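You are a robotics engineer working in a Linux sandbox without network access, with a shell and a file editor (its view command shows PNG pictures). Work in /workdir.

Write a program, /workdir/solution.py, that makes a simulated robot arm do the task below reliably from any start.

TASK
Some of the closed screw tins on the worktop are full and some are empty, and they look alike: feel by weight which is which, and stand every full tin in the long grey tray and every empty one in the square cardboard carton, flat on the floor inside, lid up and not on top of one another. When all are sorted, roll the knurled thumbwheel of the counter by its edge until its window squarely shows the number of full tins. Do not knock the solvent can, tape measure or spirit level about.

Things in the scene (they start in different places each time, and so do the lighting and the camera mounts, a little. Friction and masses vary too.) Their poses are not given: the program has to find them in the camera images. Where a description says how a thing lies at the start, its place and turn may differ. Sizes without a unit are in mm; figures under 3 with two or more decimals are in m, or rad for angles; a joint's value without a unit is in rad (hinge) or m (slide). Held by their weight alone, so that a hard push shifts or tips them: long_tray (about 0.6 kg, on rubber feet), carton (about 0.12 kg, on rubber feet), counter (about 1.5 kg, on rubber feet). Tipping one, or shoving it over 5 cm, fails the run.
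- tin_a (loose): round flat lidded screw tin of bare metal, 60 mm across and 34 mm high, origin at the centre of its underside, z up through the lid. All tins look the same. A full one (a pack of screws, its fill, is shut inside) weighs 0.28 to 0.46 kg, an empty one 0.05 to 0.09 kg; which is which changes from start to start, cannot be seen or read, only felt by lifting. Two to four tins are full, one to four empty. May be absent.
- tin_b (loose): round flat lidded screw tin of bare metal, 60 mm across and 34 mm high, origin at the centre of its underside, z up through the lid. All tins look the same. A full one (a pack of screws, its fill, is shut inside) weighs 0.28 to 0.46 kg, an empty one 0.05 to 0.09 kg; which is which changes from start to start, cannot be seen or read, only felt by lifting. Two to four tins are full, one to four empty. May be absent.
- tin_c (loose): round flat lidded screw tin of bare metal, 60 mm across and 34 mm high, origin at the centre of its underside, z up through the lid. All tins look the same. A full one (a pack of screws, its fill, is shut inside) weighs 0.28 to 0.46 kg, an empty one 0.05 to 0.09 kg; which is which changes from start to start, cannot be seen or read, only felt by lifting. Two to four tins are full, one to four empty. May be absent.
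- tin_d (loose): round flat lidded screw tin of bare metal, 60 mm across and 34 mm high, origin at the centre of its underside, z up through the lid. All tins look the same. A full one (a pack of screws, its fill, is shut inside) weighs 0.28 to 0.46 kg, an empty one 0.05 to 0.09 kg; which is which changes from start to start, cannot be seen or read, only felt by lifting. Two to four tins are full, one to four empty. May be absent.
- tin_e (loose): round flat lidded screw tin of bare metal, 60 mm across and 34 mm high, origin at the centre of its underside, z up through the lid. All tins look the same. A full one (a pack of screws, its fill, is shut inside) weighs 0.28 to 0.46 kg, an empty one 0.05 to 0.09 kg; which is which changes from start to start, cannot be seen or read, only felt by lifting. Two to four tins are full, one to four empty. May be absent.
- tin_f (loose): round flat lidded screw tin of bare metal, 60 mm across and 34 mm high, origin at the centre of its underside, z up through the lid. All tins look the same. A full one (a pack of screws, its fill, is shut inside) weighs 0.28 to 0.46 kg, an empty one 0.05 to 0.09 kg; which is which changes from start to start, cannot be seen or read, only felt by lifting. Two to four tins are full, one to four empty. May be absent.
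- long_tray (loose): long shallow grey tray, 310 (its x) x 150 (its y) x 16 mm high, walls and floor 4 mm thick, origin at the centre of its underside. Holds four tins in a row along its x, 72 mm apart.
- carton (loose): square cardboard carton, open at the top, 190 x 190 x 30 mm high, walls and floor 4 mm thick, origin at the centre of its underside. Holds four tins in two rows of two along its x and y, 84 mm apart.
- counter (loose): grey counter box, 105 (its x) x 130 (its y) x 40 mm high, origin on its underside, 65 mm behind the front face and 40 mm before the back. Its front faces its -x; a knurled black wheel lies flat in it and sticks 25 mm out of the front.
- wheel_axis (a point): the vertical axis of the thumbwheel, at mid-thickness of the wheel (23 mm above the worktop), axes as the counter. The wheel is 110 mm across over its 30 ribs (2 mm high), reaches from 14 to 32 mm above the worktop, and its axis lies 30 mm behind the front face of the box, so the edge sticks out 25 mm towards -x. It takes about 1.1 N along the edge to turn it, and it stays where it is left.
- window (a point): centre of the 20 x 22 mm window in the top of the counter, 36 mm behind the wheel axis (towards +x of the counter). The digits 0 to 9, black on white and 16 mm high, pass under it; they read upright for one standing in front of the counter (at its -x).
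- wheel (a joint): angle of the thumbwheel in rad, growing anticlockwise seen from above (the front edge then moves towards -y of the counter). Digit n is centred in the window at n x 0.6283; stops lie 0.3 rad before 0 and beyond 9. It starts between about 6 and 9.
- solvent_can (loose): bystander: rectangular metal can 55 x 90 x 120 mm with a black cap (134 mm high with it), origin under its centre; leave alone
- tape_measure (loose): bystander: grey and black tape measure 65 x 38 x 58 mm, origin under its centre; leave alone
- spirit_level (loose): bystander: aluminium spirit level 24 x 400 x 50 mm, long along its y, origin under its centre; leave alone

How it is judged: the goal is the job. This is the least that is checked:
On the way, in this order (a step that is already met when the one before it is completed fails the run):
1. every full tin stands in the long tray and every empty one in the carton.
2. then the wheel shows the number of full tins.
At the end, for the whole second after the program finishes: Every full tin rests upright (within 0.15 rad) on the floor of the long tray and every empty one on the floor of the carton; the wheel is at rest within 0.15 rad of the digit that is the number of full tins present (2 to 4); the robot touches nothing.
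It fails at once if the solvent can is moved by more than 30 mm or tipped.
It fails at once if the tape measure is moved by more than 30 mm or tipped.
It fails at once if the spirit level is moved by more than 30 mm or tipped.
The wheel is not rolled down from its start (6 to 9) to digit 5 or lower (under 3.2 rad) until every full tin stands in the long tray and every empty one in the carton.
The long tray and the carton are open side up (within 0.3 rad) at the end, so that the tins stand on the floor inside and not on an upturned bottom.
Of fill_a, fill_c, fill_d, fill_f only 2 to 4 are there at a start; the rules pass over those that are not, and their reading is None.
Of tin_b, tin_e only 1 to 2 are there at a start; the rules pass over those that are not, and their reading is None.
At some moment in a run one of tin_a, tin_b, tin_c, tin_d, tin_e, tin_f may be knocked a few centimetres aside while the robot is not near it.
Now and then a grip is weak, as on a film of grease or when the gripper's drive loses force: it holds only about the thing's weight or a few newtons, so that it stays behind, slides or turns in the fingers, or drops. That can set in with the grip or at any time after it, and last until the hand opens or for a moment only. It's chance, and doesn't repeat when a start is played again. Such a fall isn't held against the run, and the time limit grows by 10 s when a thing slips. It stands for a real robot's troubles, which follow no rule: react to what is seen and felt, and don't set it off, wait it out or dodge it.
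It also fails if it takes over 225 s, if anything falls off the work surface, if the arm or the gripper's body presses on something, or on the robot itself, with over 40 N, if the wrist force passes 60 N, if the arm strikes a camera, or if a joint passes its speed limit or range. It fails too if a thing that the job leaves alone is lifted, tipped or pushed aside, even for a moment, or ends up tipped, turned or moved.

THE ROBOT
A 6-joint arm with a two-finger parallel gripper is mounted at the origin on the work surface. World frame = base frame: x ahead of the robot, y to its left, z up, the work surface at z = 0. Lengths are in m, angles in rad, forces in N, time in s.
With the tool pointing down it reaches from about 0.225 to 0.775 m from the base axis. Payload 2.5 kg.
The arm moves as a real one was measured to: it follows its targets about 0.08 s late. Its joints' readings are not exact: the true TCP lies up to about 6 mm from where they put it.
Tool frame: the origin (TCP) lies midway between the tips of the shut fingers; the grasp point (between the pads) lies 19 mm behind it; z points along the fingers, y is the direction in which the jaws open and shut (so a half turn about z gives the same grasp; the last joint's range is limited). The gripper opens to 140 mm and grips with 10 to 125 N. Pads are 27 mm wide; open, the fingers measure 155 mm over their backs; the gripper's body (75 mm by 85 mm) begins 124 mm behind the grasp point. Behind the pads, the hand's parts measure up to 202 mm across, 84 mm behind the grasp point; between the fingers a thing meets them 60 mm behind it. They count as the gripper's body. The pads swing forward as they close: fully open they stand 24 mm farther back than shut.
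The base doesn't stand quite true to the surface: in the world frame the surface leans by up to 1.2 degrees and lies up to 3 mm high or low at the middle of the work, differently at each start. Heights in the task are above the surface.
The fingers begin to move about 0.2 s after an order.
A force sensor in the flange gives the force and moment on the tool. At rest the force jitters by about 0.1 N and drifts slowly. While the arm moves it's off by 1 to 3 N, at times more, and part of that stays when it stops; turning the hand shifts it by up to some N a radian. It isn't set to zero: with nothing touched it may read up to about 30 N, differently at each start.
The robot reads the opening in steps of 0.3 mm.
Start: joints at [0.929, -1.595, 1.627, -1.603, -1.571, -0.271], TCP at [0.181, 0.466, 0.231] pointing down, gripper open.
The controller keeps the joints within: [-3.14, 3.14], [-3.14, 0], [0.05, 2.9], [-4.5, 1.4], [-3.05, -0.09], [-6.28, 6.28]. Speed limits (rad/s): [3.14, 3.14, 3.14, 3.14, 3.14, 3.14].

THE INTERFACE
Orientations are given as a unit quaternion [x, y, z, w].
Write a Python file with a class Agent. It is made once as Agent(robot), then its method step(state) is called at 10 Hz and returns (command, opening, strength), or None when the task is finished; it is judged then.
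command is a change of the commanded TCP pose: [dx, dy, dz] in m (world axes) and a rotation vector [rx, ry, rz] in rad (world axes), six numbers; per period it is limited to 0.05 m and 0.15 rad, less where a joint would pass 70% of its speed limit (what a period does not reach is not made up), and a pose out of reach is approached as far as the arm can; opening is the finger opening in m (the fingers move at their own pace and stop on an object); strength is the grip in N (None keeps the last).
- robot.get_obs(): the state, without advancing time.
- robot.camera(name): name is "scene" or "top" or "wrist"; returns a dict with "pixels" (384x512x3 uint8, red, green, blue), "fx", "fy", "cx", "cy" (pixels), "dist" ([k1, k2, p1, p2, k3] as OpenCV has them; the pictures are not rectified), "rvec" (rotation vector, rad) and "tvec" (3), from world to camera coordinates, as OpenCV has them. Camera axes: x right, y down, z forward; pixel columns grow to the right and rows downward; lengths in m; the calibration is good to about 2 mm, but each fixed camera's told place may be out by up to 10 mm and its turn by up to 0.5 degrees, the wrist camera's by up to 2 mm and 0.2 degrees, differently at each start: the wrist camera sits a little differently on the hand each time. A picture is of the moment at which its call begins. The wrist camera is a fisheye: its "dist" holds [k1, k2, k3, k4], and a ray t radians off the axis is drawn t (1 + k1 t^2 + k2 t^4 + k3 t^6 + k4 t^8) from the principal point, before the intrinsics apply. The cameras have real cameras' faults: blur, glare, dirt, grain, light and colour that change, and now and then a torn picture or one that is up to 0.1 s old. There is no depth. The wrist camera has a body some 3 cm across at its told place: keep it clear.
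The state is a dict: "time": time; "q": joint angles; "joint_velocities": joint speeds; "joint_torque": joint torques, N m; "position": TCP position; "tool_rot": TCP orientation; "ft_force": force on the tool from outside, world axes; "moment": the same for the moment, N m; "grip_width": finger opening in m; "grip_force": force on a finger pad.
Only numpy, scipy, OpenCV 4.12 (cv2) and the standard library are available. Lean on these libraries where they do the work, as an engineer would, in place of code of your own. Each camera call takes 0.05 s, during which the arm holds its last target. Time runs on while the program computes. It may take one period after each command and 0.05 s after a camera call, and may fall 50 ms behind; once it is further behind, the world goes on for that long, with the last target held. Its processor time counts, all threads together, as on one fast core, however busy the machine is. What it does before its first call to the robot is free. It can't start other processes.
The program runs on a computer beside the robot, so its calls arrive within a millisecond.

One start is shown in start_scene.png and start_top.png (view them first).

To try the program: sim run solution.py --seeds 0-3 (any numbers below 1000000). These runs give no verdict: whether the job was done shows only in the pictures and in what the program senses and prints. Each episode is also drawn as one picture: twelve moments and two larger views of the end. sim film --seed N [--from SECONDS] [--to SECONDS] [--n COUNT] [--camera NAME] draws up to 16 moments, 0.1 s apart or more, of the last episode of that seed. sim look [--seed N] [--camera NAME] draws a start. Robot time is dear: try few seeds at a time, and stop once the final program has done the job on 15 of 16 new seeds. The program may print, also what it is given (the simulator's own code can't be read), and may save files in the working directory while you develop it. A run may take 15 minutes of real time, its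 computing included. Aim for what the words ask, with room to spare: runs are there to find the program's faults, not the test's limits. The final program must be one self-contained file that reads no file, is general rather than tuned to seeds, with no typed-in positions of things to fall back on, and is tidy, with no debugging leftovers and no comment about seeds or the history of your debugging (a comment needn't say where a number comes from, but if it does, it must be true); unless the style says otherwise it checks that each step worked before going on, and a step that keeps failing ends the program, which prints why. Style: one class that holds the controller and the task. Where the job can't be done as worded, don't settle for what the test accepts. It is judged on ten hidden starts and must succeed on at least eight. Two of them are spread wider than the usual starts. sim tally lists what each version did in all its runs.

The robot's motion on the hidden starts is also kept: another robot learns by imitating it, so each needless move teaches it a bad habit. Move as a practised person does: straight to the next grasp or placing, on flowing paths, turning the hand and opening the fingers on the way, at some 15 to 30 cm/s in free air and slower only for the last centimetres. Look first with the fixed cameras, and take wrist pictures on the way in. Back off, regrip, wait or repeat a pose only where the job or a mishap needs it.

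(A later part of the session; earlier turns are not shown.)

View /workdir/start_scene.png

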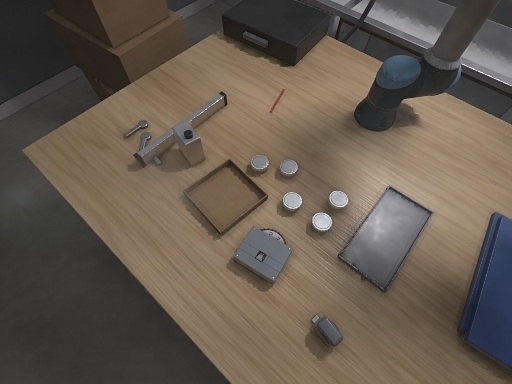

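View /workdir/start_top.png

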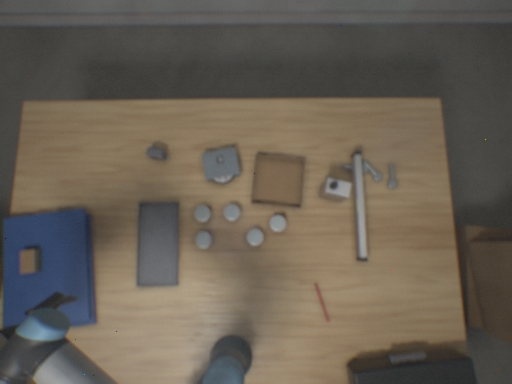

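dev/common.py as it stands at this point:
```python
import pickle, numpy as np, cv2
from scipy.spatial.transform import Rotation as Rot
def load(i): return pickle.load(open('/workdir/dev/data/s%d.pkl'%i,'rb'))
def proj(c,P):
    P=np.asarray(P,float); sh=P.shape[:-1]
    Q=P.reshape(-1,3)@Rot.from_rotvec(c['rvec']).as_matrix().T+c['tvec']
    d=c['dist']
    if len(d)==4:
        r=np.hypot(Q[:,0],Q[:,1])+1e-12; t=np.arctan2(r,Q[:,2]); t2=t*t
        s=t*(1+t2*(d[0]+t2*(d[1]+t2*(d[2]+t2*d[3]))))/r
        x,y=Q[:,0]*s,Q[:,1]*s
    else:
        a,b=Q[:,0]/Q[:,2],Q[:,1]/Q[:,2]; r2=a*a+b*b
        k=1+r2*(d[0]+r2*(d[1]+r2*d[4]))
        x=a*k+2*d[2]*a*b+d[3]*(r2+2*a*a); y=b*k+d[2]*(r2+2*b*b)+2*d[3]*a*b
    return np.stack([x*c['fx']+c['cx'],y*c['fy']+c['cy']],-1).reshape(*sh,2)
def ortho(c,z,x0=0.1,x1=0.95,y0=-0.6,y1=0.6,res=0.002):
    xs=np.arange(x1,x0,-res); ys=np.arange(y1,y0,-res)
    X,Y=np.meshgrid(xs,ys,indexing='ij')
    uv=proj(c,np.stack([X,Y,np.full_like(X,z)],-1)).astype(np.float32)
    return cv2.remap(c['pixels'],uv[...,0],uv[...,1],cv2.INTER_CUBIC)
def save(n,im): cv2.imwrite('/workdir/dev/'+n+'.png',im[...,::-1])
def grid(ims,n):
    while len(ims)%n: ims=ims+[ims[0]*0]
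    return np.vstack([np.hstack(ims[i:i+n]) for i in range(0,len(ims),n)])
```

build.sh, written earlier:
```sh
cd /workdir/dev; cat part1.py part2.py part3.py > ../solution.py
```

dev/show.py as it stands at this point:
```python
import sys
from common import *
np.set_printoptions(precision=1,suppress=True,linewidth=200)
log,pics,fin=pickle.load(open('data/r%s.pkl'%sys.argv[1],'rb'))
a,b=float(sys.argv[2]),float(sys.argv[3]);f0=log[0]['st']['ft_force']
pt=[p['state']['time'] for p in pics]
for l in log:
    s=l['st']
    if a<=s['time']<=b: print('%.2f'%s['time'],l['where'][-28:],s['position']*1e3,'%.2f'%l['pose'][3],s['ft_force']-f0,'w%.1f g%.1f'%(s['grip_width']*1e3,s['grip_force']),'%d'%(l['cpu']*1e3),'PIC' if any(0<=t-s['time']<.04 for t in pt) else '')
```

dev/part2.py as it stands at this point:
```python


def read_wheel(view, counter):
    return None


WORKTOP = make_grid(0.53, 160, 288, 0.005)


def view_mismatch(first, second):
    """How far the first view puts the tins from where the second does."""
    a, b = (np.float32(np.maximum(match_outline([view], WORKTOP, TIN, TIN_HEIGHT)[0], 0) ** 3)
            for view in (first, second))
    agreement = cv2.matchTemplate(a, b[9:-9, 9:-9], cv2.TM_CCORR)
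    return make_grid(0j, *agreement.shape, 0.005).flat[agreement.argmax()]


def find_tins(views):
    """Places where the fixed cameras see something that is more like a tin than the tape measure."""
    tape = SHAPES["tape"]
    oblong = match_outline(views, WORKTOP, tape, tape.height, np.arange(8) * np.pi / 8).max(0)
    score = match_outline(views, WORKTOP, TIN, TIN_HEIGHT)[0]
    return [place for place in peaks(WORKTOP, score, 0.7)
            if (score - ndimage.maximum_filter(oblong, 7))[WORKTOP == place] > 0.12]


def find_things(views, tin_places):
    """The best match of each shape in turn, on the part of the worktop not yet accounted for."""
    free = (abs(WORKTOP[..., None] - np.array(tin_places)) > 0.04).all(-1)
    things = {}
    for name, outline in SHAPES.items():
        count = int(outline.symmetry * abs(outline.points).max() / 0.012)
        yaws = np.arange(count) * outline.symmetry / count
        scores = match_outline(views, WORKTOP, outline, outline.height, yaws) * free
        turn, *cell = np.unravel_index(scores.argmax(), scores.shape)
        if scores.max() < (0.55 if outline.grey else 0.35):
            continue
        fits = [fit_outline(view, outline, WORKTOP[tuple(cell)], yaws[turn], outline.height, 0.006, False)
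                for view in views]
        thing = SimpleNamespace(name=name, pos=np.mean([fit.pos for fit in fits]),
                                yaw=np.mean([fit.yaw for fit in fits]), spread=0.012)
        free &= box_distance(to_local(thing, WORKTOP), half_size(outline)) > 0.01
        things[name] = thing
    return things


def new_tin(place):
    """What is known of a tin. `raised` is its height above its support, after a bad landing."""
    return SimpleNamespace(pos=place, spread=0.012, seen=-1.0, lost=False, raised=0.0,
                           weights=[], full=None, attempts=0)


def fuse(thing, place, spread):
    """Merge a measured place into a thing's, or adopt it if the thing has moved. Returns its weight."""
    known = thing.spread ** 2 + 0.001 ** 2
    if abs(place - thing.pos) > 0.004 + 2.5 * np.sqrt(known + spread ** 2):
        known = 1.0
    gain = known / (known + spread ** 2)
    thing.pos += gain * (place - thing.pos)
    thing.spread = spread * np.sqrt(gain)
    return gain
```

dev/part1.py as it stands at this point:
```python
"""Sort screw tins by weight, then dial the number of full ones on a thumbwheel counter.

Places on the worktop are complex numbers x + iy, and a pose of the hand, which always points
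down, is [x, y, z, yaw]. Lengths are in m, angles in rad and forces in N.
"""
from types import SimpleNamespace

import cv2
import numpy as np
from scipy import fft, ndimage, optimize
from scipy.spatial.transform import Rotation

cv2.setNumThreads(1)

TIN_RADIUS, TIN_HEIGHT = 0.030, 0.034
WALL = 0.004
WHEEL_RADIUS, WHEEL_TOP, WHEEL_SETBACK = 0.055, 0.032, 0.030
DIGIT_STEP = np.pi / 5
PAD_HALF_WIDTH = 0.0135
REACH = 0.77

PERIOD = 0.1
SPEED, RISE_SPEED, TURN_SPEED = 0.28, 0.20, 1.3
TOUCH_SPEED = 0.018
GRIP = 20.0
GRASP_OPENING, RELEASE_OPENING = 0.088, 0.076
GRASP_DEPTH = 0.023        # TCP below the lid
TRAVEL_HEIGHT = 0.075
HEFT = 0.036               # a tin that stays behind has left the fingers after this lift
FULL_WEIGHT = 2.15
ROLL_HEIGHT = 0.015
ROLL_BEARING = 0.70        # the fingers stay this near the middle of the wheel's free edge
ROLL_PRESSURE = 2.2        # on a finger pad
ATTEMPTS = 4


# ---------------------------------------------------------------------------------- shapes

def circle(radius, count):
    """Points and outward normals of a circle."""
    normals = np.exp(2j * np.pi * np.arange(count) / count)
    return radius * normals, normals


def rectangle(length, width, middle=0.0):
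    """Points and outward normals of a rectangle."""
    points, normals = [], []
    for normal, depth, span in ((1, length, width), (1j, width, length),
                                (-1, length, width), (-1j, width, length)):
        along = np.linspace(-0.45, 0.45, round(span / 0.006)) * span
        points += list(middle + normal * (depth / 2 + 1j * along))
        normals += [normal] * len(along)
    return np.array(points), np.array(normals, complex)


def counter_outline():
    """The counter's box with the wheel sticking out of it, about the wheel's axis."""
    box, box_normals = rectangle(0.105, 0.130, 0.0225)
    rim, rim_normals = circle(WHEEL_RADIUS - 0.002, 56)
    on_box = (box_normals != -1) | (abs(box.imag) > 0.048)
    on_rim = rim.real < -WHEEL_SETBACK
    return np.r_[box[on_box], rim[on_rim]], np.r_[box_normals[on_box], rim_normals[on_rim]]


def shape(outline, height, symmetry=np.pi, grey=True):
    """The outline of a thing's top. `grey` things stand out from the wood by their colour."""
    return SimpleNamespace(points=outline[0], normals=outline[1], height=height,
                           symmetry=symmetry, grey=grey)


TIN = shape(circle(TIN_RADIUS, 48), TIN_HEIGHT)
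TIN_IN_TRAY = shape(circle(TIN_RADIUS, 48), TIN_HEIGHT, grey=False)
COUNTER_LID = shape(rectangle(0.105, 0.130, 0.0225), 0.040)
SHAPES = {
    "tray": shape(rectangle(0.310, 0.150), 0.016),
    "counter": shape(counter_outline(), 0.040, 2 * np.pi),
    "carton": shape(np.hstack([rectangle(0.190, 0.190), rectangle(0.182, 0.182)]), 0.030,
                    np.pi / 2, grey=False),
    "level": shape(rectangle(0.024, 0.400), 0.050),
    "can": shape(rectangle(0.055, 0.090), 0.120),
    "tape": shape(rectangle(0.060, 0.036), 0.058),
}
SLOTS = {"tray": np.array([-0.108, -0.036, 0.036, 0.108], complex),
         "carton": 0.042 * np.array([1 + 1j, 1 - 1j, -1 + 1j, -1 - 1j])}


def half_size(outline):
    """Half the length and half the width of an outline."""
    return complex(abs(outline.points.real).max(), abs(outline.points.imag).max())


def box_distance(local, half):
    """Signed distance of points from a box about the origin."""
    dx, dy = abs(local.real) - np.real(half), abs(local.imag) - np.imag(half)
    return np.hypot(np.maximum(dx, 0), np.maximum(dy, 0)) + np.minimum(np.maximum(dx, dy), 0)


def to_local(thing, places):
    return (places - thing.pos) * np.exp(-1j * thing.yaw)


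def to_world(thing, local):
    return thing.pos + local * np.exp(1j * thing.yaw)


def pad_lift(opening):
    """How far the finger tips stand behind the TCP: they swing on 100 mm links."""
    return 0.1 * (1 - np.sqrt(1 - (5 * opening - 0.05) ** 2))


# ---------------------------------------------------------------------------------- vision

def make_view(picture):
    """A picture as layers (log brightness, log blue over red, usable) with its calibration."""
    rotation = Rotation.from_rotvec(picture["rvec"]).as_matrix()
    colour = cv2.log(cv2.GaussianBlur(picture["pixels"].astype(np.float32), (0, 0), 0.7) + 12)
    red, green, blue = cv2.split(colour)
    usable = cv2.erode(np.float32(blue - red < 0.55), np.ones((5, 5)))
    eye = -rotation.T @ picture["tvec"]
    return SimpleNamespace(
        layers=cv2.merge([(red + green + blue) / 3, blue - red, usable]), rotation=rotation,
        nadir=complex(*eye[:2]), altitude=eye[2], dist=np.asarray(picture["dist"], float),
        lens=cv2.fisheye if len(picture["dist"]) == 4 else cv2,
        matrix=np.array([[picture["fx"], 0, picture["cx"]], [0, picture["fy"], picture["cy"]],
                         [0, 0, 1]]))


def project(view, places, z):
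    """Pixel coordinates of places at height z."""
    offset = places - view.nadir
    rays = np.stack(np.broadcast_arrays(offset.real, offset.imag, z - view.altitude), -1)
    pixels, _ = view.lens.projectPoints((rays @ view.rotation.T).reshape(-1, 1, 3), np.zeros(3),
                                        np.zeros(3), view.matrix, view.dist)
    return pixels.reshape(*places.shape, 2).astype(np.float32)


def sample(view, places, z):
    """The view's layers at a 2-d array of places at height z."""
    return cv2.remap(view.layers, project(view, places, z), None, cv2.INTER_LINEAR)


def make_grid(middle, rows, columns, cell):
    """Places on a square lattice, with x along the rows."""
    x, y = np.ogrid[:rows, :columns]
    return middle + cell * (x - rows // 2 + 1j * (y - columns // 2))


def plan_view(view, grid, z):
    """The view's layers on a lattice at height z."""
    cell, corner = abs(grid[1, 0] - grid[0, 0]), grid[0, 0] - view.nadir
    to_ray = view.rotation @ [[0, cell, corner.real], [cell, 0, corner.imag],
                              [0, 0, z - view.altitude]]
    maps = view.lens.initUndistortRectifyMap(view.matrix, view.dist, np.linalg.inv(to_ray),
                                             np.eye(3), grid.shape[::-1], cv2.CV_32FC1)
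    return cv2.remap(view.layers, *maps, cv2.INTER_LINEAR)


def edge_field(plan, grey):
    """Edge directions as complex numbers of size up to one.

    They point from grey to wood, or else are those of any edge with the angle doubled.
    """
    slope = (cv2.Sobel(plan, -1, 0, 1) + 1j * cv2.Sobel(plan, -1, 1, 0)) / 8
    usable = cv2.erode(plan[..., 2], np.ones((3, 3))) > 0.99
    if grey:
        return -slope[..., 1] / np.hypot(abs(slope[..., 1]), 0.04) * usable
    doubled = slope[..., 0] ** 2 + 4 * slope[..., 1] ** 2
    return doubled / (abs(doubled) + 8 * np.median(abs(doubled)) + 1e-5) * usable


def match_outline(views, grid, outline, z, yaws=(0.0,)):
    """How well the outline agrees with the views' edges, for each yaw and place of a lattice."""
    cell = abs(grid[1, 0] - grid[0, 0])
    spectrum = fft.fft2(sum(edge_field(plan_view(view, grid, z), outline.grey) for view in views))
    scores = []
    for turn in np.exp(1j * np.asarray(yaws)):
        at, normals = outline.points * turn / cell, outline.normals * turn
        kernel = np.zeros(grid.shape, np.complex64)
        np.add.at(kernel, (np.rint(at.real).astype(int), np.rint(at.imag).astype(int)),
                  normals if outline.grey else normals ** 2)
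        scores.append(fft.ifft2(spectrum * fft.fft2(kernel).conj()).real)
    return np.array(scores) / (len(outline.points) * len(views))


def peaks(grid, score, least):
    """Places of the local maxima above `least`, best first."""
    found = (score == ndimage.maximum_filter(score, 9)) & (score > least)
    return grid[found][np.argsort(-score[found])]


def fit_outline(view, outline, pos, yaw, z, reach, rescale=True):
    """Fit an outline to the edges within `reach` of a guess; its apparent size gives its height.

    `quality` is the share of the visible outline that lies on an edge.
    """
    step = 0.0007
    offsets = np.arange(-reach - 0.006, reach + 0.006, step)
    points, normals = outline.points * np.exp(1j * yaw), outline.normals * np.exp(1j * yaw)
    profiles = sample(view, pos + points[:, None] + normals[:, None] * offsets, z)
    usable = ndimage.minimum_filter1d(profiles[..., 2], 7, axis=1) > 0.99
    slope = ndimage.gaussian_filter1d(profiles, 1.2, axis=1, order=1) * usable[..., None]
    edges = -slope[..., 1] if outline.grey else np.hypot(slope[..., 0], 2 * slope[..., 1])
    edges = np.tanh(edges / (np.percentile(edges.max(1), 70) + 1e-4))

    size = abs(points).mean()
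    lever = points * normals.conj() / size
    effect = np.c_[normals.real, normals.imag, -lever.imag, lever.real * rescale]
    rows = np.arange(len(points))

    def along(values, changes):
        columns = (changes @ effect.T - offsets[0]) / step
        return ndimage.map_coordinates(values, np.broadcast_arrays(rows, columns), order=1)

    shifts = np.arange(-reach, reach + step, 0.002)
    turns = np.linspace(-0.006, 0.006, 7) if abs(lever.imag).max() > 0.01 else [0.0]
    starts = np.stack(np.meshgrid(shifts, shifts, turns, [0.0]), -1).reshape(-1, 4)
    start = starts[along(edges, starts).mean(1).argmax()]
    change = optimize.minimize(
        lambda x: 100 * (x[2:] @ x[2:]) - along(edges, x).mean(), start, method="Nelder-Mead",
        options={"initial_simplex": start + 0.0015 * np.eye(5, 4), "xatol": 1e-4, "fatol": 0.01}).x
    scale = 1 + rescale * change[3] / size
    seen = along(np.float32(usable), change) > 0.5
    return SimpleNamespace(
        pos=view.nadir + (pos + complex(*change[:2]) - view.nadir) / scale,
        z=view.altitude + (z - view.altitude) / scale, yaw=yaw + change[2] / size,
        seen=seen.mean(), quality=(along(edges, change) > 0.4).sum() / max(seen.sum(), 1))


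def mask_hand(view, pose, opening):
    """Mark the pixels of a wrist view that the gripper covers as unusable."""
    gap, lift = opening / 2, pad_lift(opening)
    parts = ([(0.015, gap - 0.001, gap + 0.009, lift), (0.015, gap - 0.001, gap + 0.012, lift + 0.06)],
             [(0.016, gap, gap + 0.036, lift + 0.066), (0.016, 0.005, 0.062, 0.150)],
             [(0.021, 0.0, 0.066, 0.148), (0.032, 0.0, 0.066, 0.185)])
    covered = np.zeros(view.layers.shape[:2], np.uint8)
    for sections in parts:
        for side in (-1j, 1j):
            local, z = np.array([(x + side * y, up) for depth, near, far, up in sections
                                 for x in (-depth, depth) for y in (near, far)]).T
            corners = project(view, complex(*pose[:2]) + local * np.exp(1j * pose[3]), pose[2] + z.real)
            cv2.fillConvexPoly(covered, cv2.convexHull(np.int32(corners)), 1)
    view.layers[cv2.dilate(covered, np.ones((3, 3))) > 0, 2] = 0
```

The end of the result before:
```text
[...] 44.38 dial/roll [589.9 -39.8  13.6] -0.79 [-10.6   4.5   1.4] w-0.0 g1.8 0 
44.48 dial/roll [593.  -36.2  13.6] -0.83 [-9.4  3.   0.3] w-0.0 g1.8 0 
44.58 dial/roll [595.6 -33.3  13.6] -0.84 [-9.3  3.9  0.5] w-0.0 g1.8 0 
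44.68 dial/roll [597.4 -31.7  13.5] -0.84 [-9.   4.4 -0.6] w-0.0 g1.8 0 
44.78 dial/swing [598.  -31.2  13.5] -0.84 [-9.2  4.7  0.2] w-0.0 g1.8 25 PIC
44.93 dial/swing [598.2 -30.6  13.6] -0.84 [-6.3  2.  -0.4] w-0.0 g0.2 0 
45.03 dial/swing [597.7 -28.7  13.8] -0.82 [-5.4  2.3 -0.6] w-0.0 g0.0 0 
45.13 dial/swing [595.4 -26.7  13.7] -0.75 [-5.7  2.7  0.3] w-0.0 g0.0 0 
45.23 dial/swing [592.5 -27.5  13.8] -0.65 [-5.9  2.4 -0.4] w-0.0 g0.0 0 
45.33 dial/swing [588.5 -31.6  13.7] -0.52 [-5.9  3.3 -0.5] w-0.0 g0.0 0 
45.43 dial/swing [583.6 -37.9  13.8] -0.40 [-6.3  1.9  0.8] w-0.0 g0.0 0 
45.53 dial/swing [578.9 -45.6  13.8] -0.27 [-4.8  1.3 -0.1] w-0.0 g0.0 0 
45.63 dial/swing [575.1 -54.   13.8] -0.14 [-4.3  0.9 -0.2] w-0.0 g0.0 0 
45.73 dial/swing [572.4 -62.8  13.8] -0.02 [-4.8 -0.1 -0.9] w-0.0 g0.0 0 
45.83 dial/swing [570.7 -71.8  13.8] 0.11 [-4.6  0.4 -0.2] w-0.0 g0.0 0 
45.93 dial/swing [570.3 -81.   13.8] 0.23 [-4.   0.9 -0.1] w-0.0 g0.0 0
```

```bash
cd /workdir/dev; cat > wv.py <<'E'
import sys
from common import *
exec(open('/workdir/solution.py').read())
def wheel_views(seed):
    log,pics,fin=pickle.load(open('data/r%s.pkl'%seed,'rb'))
    t0=min(l['st']['time'] for l in log if l['where'].startswith('dial'))
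    for p in pics:
        if p['name']=='wrist' and p['state']['time']>t0+.3:
            v=make_view(p['cam']);c=fin['things']['counter']
            if abs(v.nadir-c.pos)<.05:
                a=Agent(None);a.__dict__.update(fin);a.state=p['state'];mask_hand(v,a.measured_pose(),0)
                f=fit_outline(v,COUNTER_LID,c.pos,c.yaw,a.surface(c.pos)+.04,.006)
                yield p,v,f,a
if __name__=='__main__':
  ims=[]
  for s in sys.argv[1:]:
    for p,v,f,a in wheel_views(s):
        print(s,'%.1f'%p['state']['time'],np.round((f.pos-a.things['counter'].pos)*1e3,1),'%.1f %.3f %.2f'%((f.z-a.surface(f.pos))*1e3,f.yaw,f.quality))
        W=to_world(f,np.arange(.06,-.06,-.0004)[:,None]+1j*np.arange(.05,-.05,-.0004))
        ims.append(cv2.remap(p['cam']['pixels'],project(v,W,f.z-.008),None,cv2.INTER_CUBIC))
  save('a',grid(ims,7))
E
python3 wv.py 0 1
```

View /workdir/dev/a.png

```text
0 40.4 (-1.4-0.9j) 45.3 0.107 0.82
0 40.7 (-2-1.6j) 44.6 0.110 0.74
0 41.2 (-2.3-1.4j) 44.6 0.110 0.71
0 44.2 (-1+1.8j) 43.6 0.107 0.64
0 45.9 (-2.4-1.4j) 44.7 0.110 0.71
0 48.9 (-0.9+1.7j) 43.4 0.109 0.62
0 50.6 (-2.4-1.3j) 44.8 0.110 0.71
0 53.6 (-1+1.7j) 43.6 0.106 0.65
1 36.1 (-1.1-0.8j) 42.5 6.137 0.82
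1 36.4 (-1.8-1.2j) 42.7 6.138 0.82
1 36.9 (-2.8-1j) 43.5 6.138 0.83
1 40.0 (1.7+0.9j) 42.4 6.132 0.85
1 41.7 (-2.4-0.8j) 42.5 6.138 0.83
1 44.8 (1.5+0.8j) 42.6 6.134 0.84
1 46.5 (-2.4-0.7j) 42.7 6.138 0.83
1 49.6 (1.4+0.8j) 42.6 6.137 0.86
```

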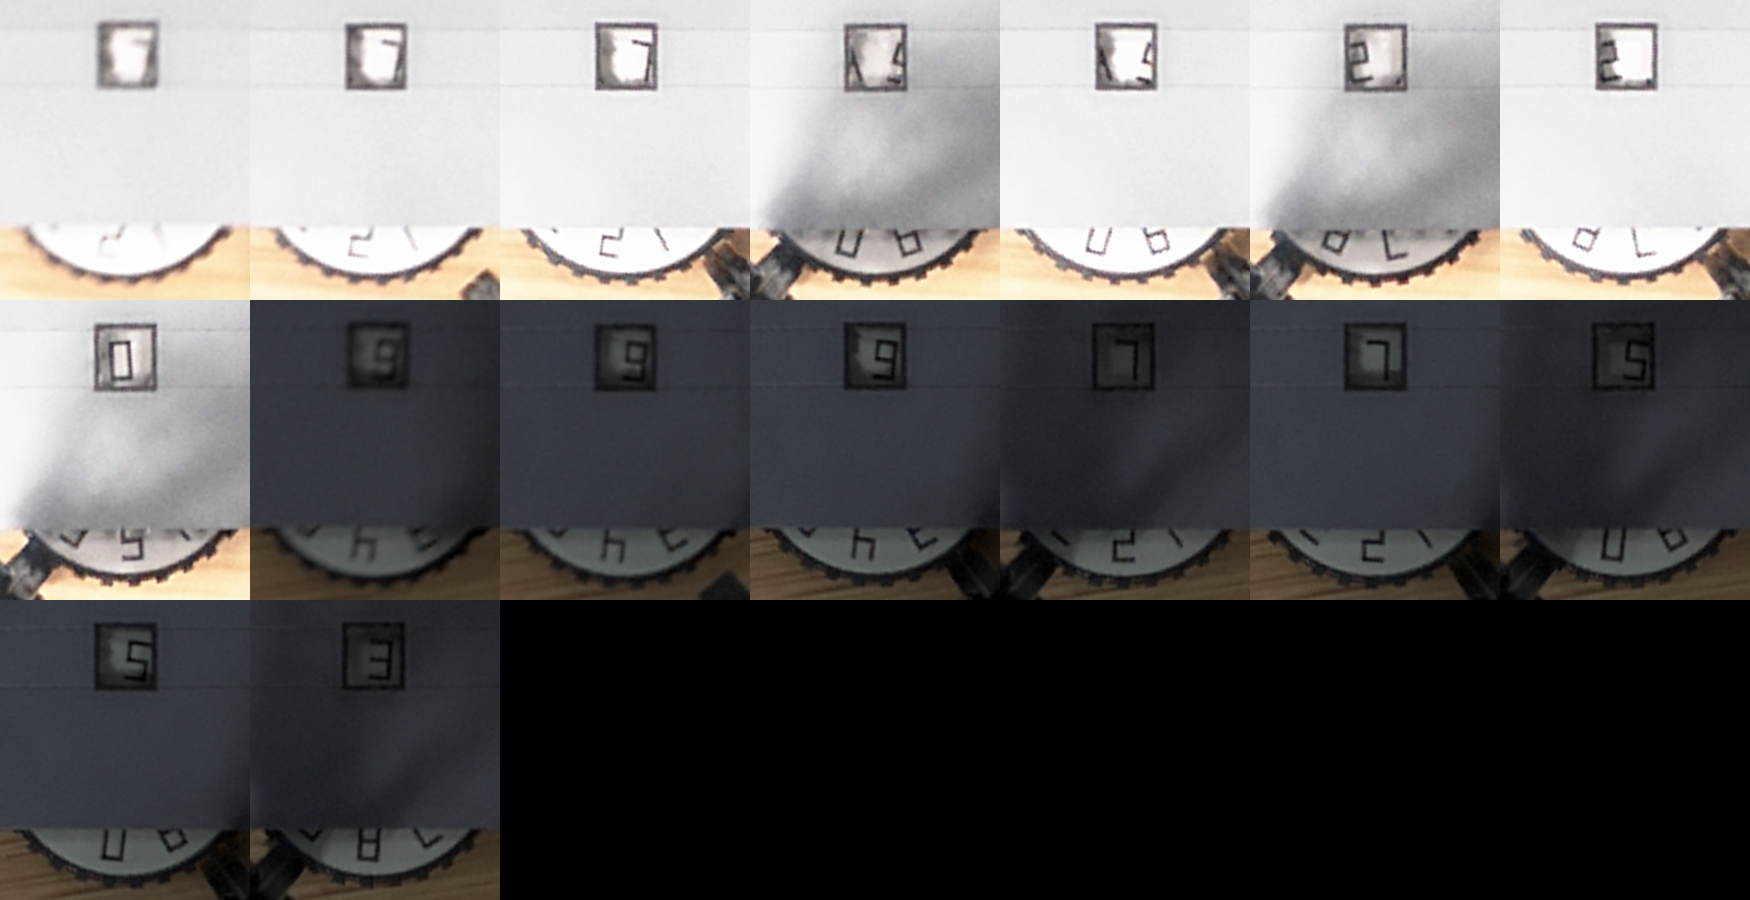

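```bash
cd /workdir/dev; python3 - <<'E'
s=open('part2.py').read()
s=s.replace('''def read_wheel(view, counter):
    return None
''','''def dial_face():
    """The ink of the wheel's seven-segment digits, on a lattice about its axis, at angle zero."""
    ends = {"a": (1 + 1j, 1 - 1j), "b": (1 - 1j, -1j), "c": (-1j, -1 - 1j), "d": (-1 - 1j, -1 + 1j),
            "e": (-1 + 1j, 1j), "f": (1j, 1 + 1j), "g": (1j, -1j)}
    digits = "abcdef bc abdeg abcdg bcfg acdfg acdefg abc abcdefg abcdfg".split()
    ink = np.zeros((500, 500), np.float32)
    for digit, segments in enumerate(digits):
        for line in np.array([ends[segment] for segment in segments]):
            line = (WINDOW + DH * line.real + DW * 1j * line.imag) * np.exp(-1j * digit * DIGIT_STEP)
            cv2.line(ink, *[(round(250 + end.imag / 0.0002), round(250 + end.real / 0.0002))
                            for end in line], 1.0, 7)
    return cv2.GaussianBlur(ink, (0, 0), 4)


def dial_templates(places):
    """The ink at some places of the counter's frame for each of WHEEL_ANGLES, scaled for correlation."""
    turned = places * np.exp(-1j * WHEEL_ANGLES)[:, None] / 0.0002
    ink = cv2.remap(dial_face(), np.float32(250 + turned.imag), np.float32(250 + turned.real),
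                    cv2.INTER_LINEAR)
    return standardise(ink)


def standardise(rows):
    rows = rows - rows.mean(-1, keepdims=True)
    return rows / (np.linalg.norm(rows, axis=-1, keepdims=True) + 1e-6)


DH, DW = 0.0073, 0.0038
WHEEL_ANGLES = np.arange(-0.3, 9 * DIGIT_STEP + 0.3, 0.01)
FACE = make_grid(0j, 140, 100, 0.0008)
FACE_PARTS = [(FACE.real < -0.0335) & (abs(FACE) < 0.0465),
              (abs(FACE.real - WINDOW - 0.001) < 0.0085) & (abs(FACE.imag) < 0.009)]
FACE_TEMPLATES = [dial_templates(FACE[part]) for part in FACE_PARTS]


def read_wheel(view, counter, z):
    """How well the digits in front of the box and in its window fit each of WHEEL_ANGLES."""
    lid = fit_outline(view, COUNTER_LID, counter.pos, counter.yaw, z + COUNTER_LID.height, 0.006)
    brightness = sample(view, to_world(lid, FACE), lid.z - COUNTER_LID.height + WHEEL_TOP)[..., 0]
    ink = cv2.morphologyEx(brightness, cv2.MORPH_BLACKHAT,
                           cv2.getStructuringElement(cv2.MORPH_ELLIPSE, (7, 7)))
    shifted = np.array([np.roll(ink, (dx, dy), (0, 1)) for dx in range(-3, 4) for dy in range(-2, 3)])
    front, window = (templates @ standardise(np.sqrt(shifted[:, part])).T
                     for part, templates in zip(FACE_PARTS, FACE_TEMPLATES))
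    return (0.6 * front + 0.4 * window).max(1)
''')
open('part2.py','w').write(s)
s=open('part1.py').read()
s=s.replace("DIGIT_STEP = np.pi / 5\n","WINDOW = 0.036\nDIGIT_STEP = np.pi / 5\n")
s=s.replace('''def counter_outline():
    """The counter's box with the wheel sticking out of it, about the wheel's axis."""
    box, box_normals = rectangle(0.105, 0.130, 0.0225)
    rim, rim_normals = circle(WHEEL_RADIUS - 0.002, 56)
    on_box = (box_normals != -1) | (abs(box.imag) > 0.048)
    on_rim = rim.real < -WHEEL_SETBACK
''','''def counter_outline(with_wheel):
    """Where the counter's box, and its wheel if wanted, border on the wood, about the wheel's axis."""
    box, box_normals = rectangle(0.105, 0.130, 0.0225)
    rim, rim_normals = circle(WHEEL_RADIUS - 0.002, 56)
    on_box = (box_normals != -1) | (abs(box.imag) > 0.048)
    on_rim = (rim.real < -WHEEL_SETBACK) & with_wheel
''')
s=s.replace("shape(rectangle(0.105, 0.130, 0.0225), 0.040)","shape(counter_outline(False), 0.040)").replace("counter_outline(), 0.040","counter_outline(True), 0.040")
open('part1.py','w').write(s)
E
sh build.sh; cat > wr.py <<'E'
from wv import *
import wv,time
D=[(s,*x) for s in sys.argv[1:] for x in wheel_views(s)]
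def rd(v,a):
    sc=read_wheel(v,a.things['counter'],a.surface(a.things['counter'].pos));k=sc.argmax()
    return WHEEL_ANGLES[k]/DIGIT_STEP,sc[k],sc[abs(WHEEL_ANGLES-WHEEL_ANGLES[k])>.15].max()
for s,p,v,f,a in D: print(s,'%.1f'%p['state']['time'],'%.2f %.2f/%.2f'%rd(v,a),'q%.2f z%.1f'%(f.quality,1e3*(f.z-a.surface(f.pos))))
if len(sys.argv)<4:
 for dh in (.0068,.0073,.0078):
  for dw in (.0033,.0038,.0043):
    wv.DH,wv.DW=dh,dw;wv.FACE_TEMPLATES=[dial_templates(FACE[p]) for p in FACE_PARTS]
    print(dh,dw,np.mean([rd(v,a)[1:] for s,p,v,f,a in D],0))
E
python3 wr.py 0 1
```

```text
0 40.4 6.72 0.67/0.55 q0.98 z45.0
0 40.7 6.73 0.82/0.64 q0.87 z44.5
0 41.2 6.75 0.88/0.68 q0.84 z44.2
0 44.2 4.54 0.89/0.86 q0.69 z43.0
0 45.9 4.54 0.88/0.87 q0.82 z44.7
0 48.9 2.32 0.89/0.75 q0.69 z43.3
0 50.6 2.32 0.84/0.73 q0.82 z44.7
0 53.6 0.10 0.91/0.78 q0.69 z43.3
1 36.1 8.82 0.73/0.70 q1.00 z42.1
1 36.4 8.82 0.89/0.82 q1.00 z42.3
1 36.9 8.82 0.91/0.85 q1.00 z43.0
1 40.0 6.97 0.91/0.74 q1.00 z42.8
1 41.7 6.97 0.94/0.76 q1.00 z42.8
1 44.8 4.79 0.91/0.78 q1.00 z42.8
1 46.5 4.79 0.94/0.81 q1.00 z42.9
1 49.6 2.90 0.91/0.82 q1.00 z42.7
0.0068 0.0033 [0.8585446  0.74842453]
0.0068 0.0038 [0.85719544 0.7474209 ]
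0.0068 0.0043 [0.7987043 0.7111604]
0.0073 0.0033 [0.87459284 0.76657933]
0.0073 0.0038 [0.87003183 0.75910544]
0.0073 0.0043 [0.810922  0.7131104]
0.0078 0.0033 [0.8623556  0.75847495]
0.0078 0.0038 [0.855217  0.7468076]
0.0078 0.0043 [0.7883358  0.69161403]
```

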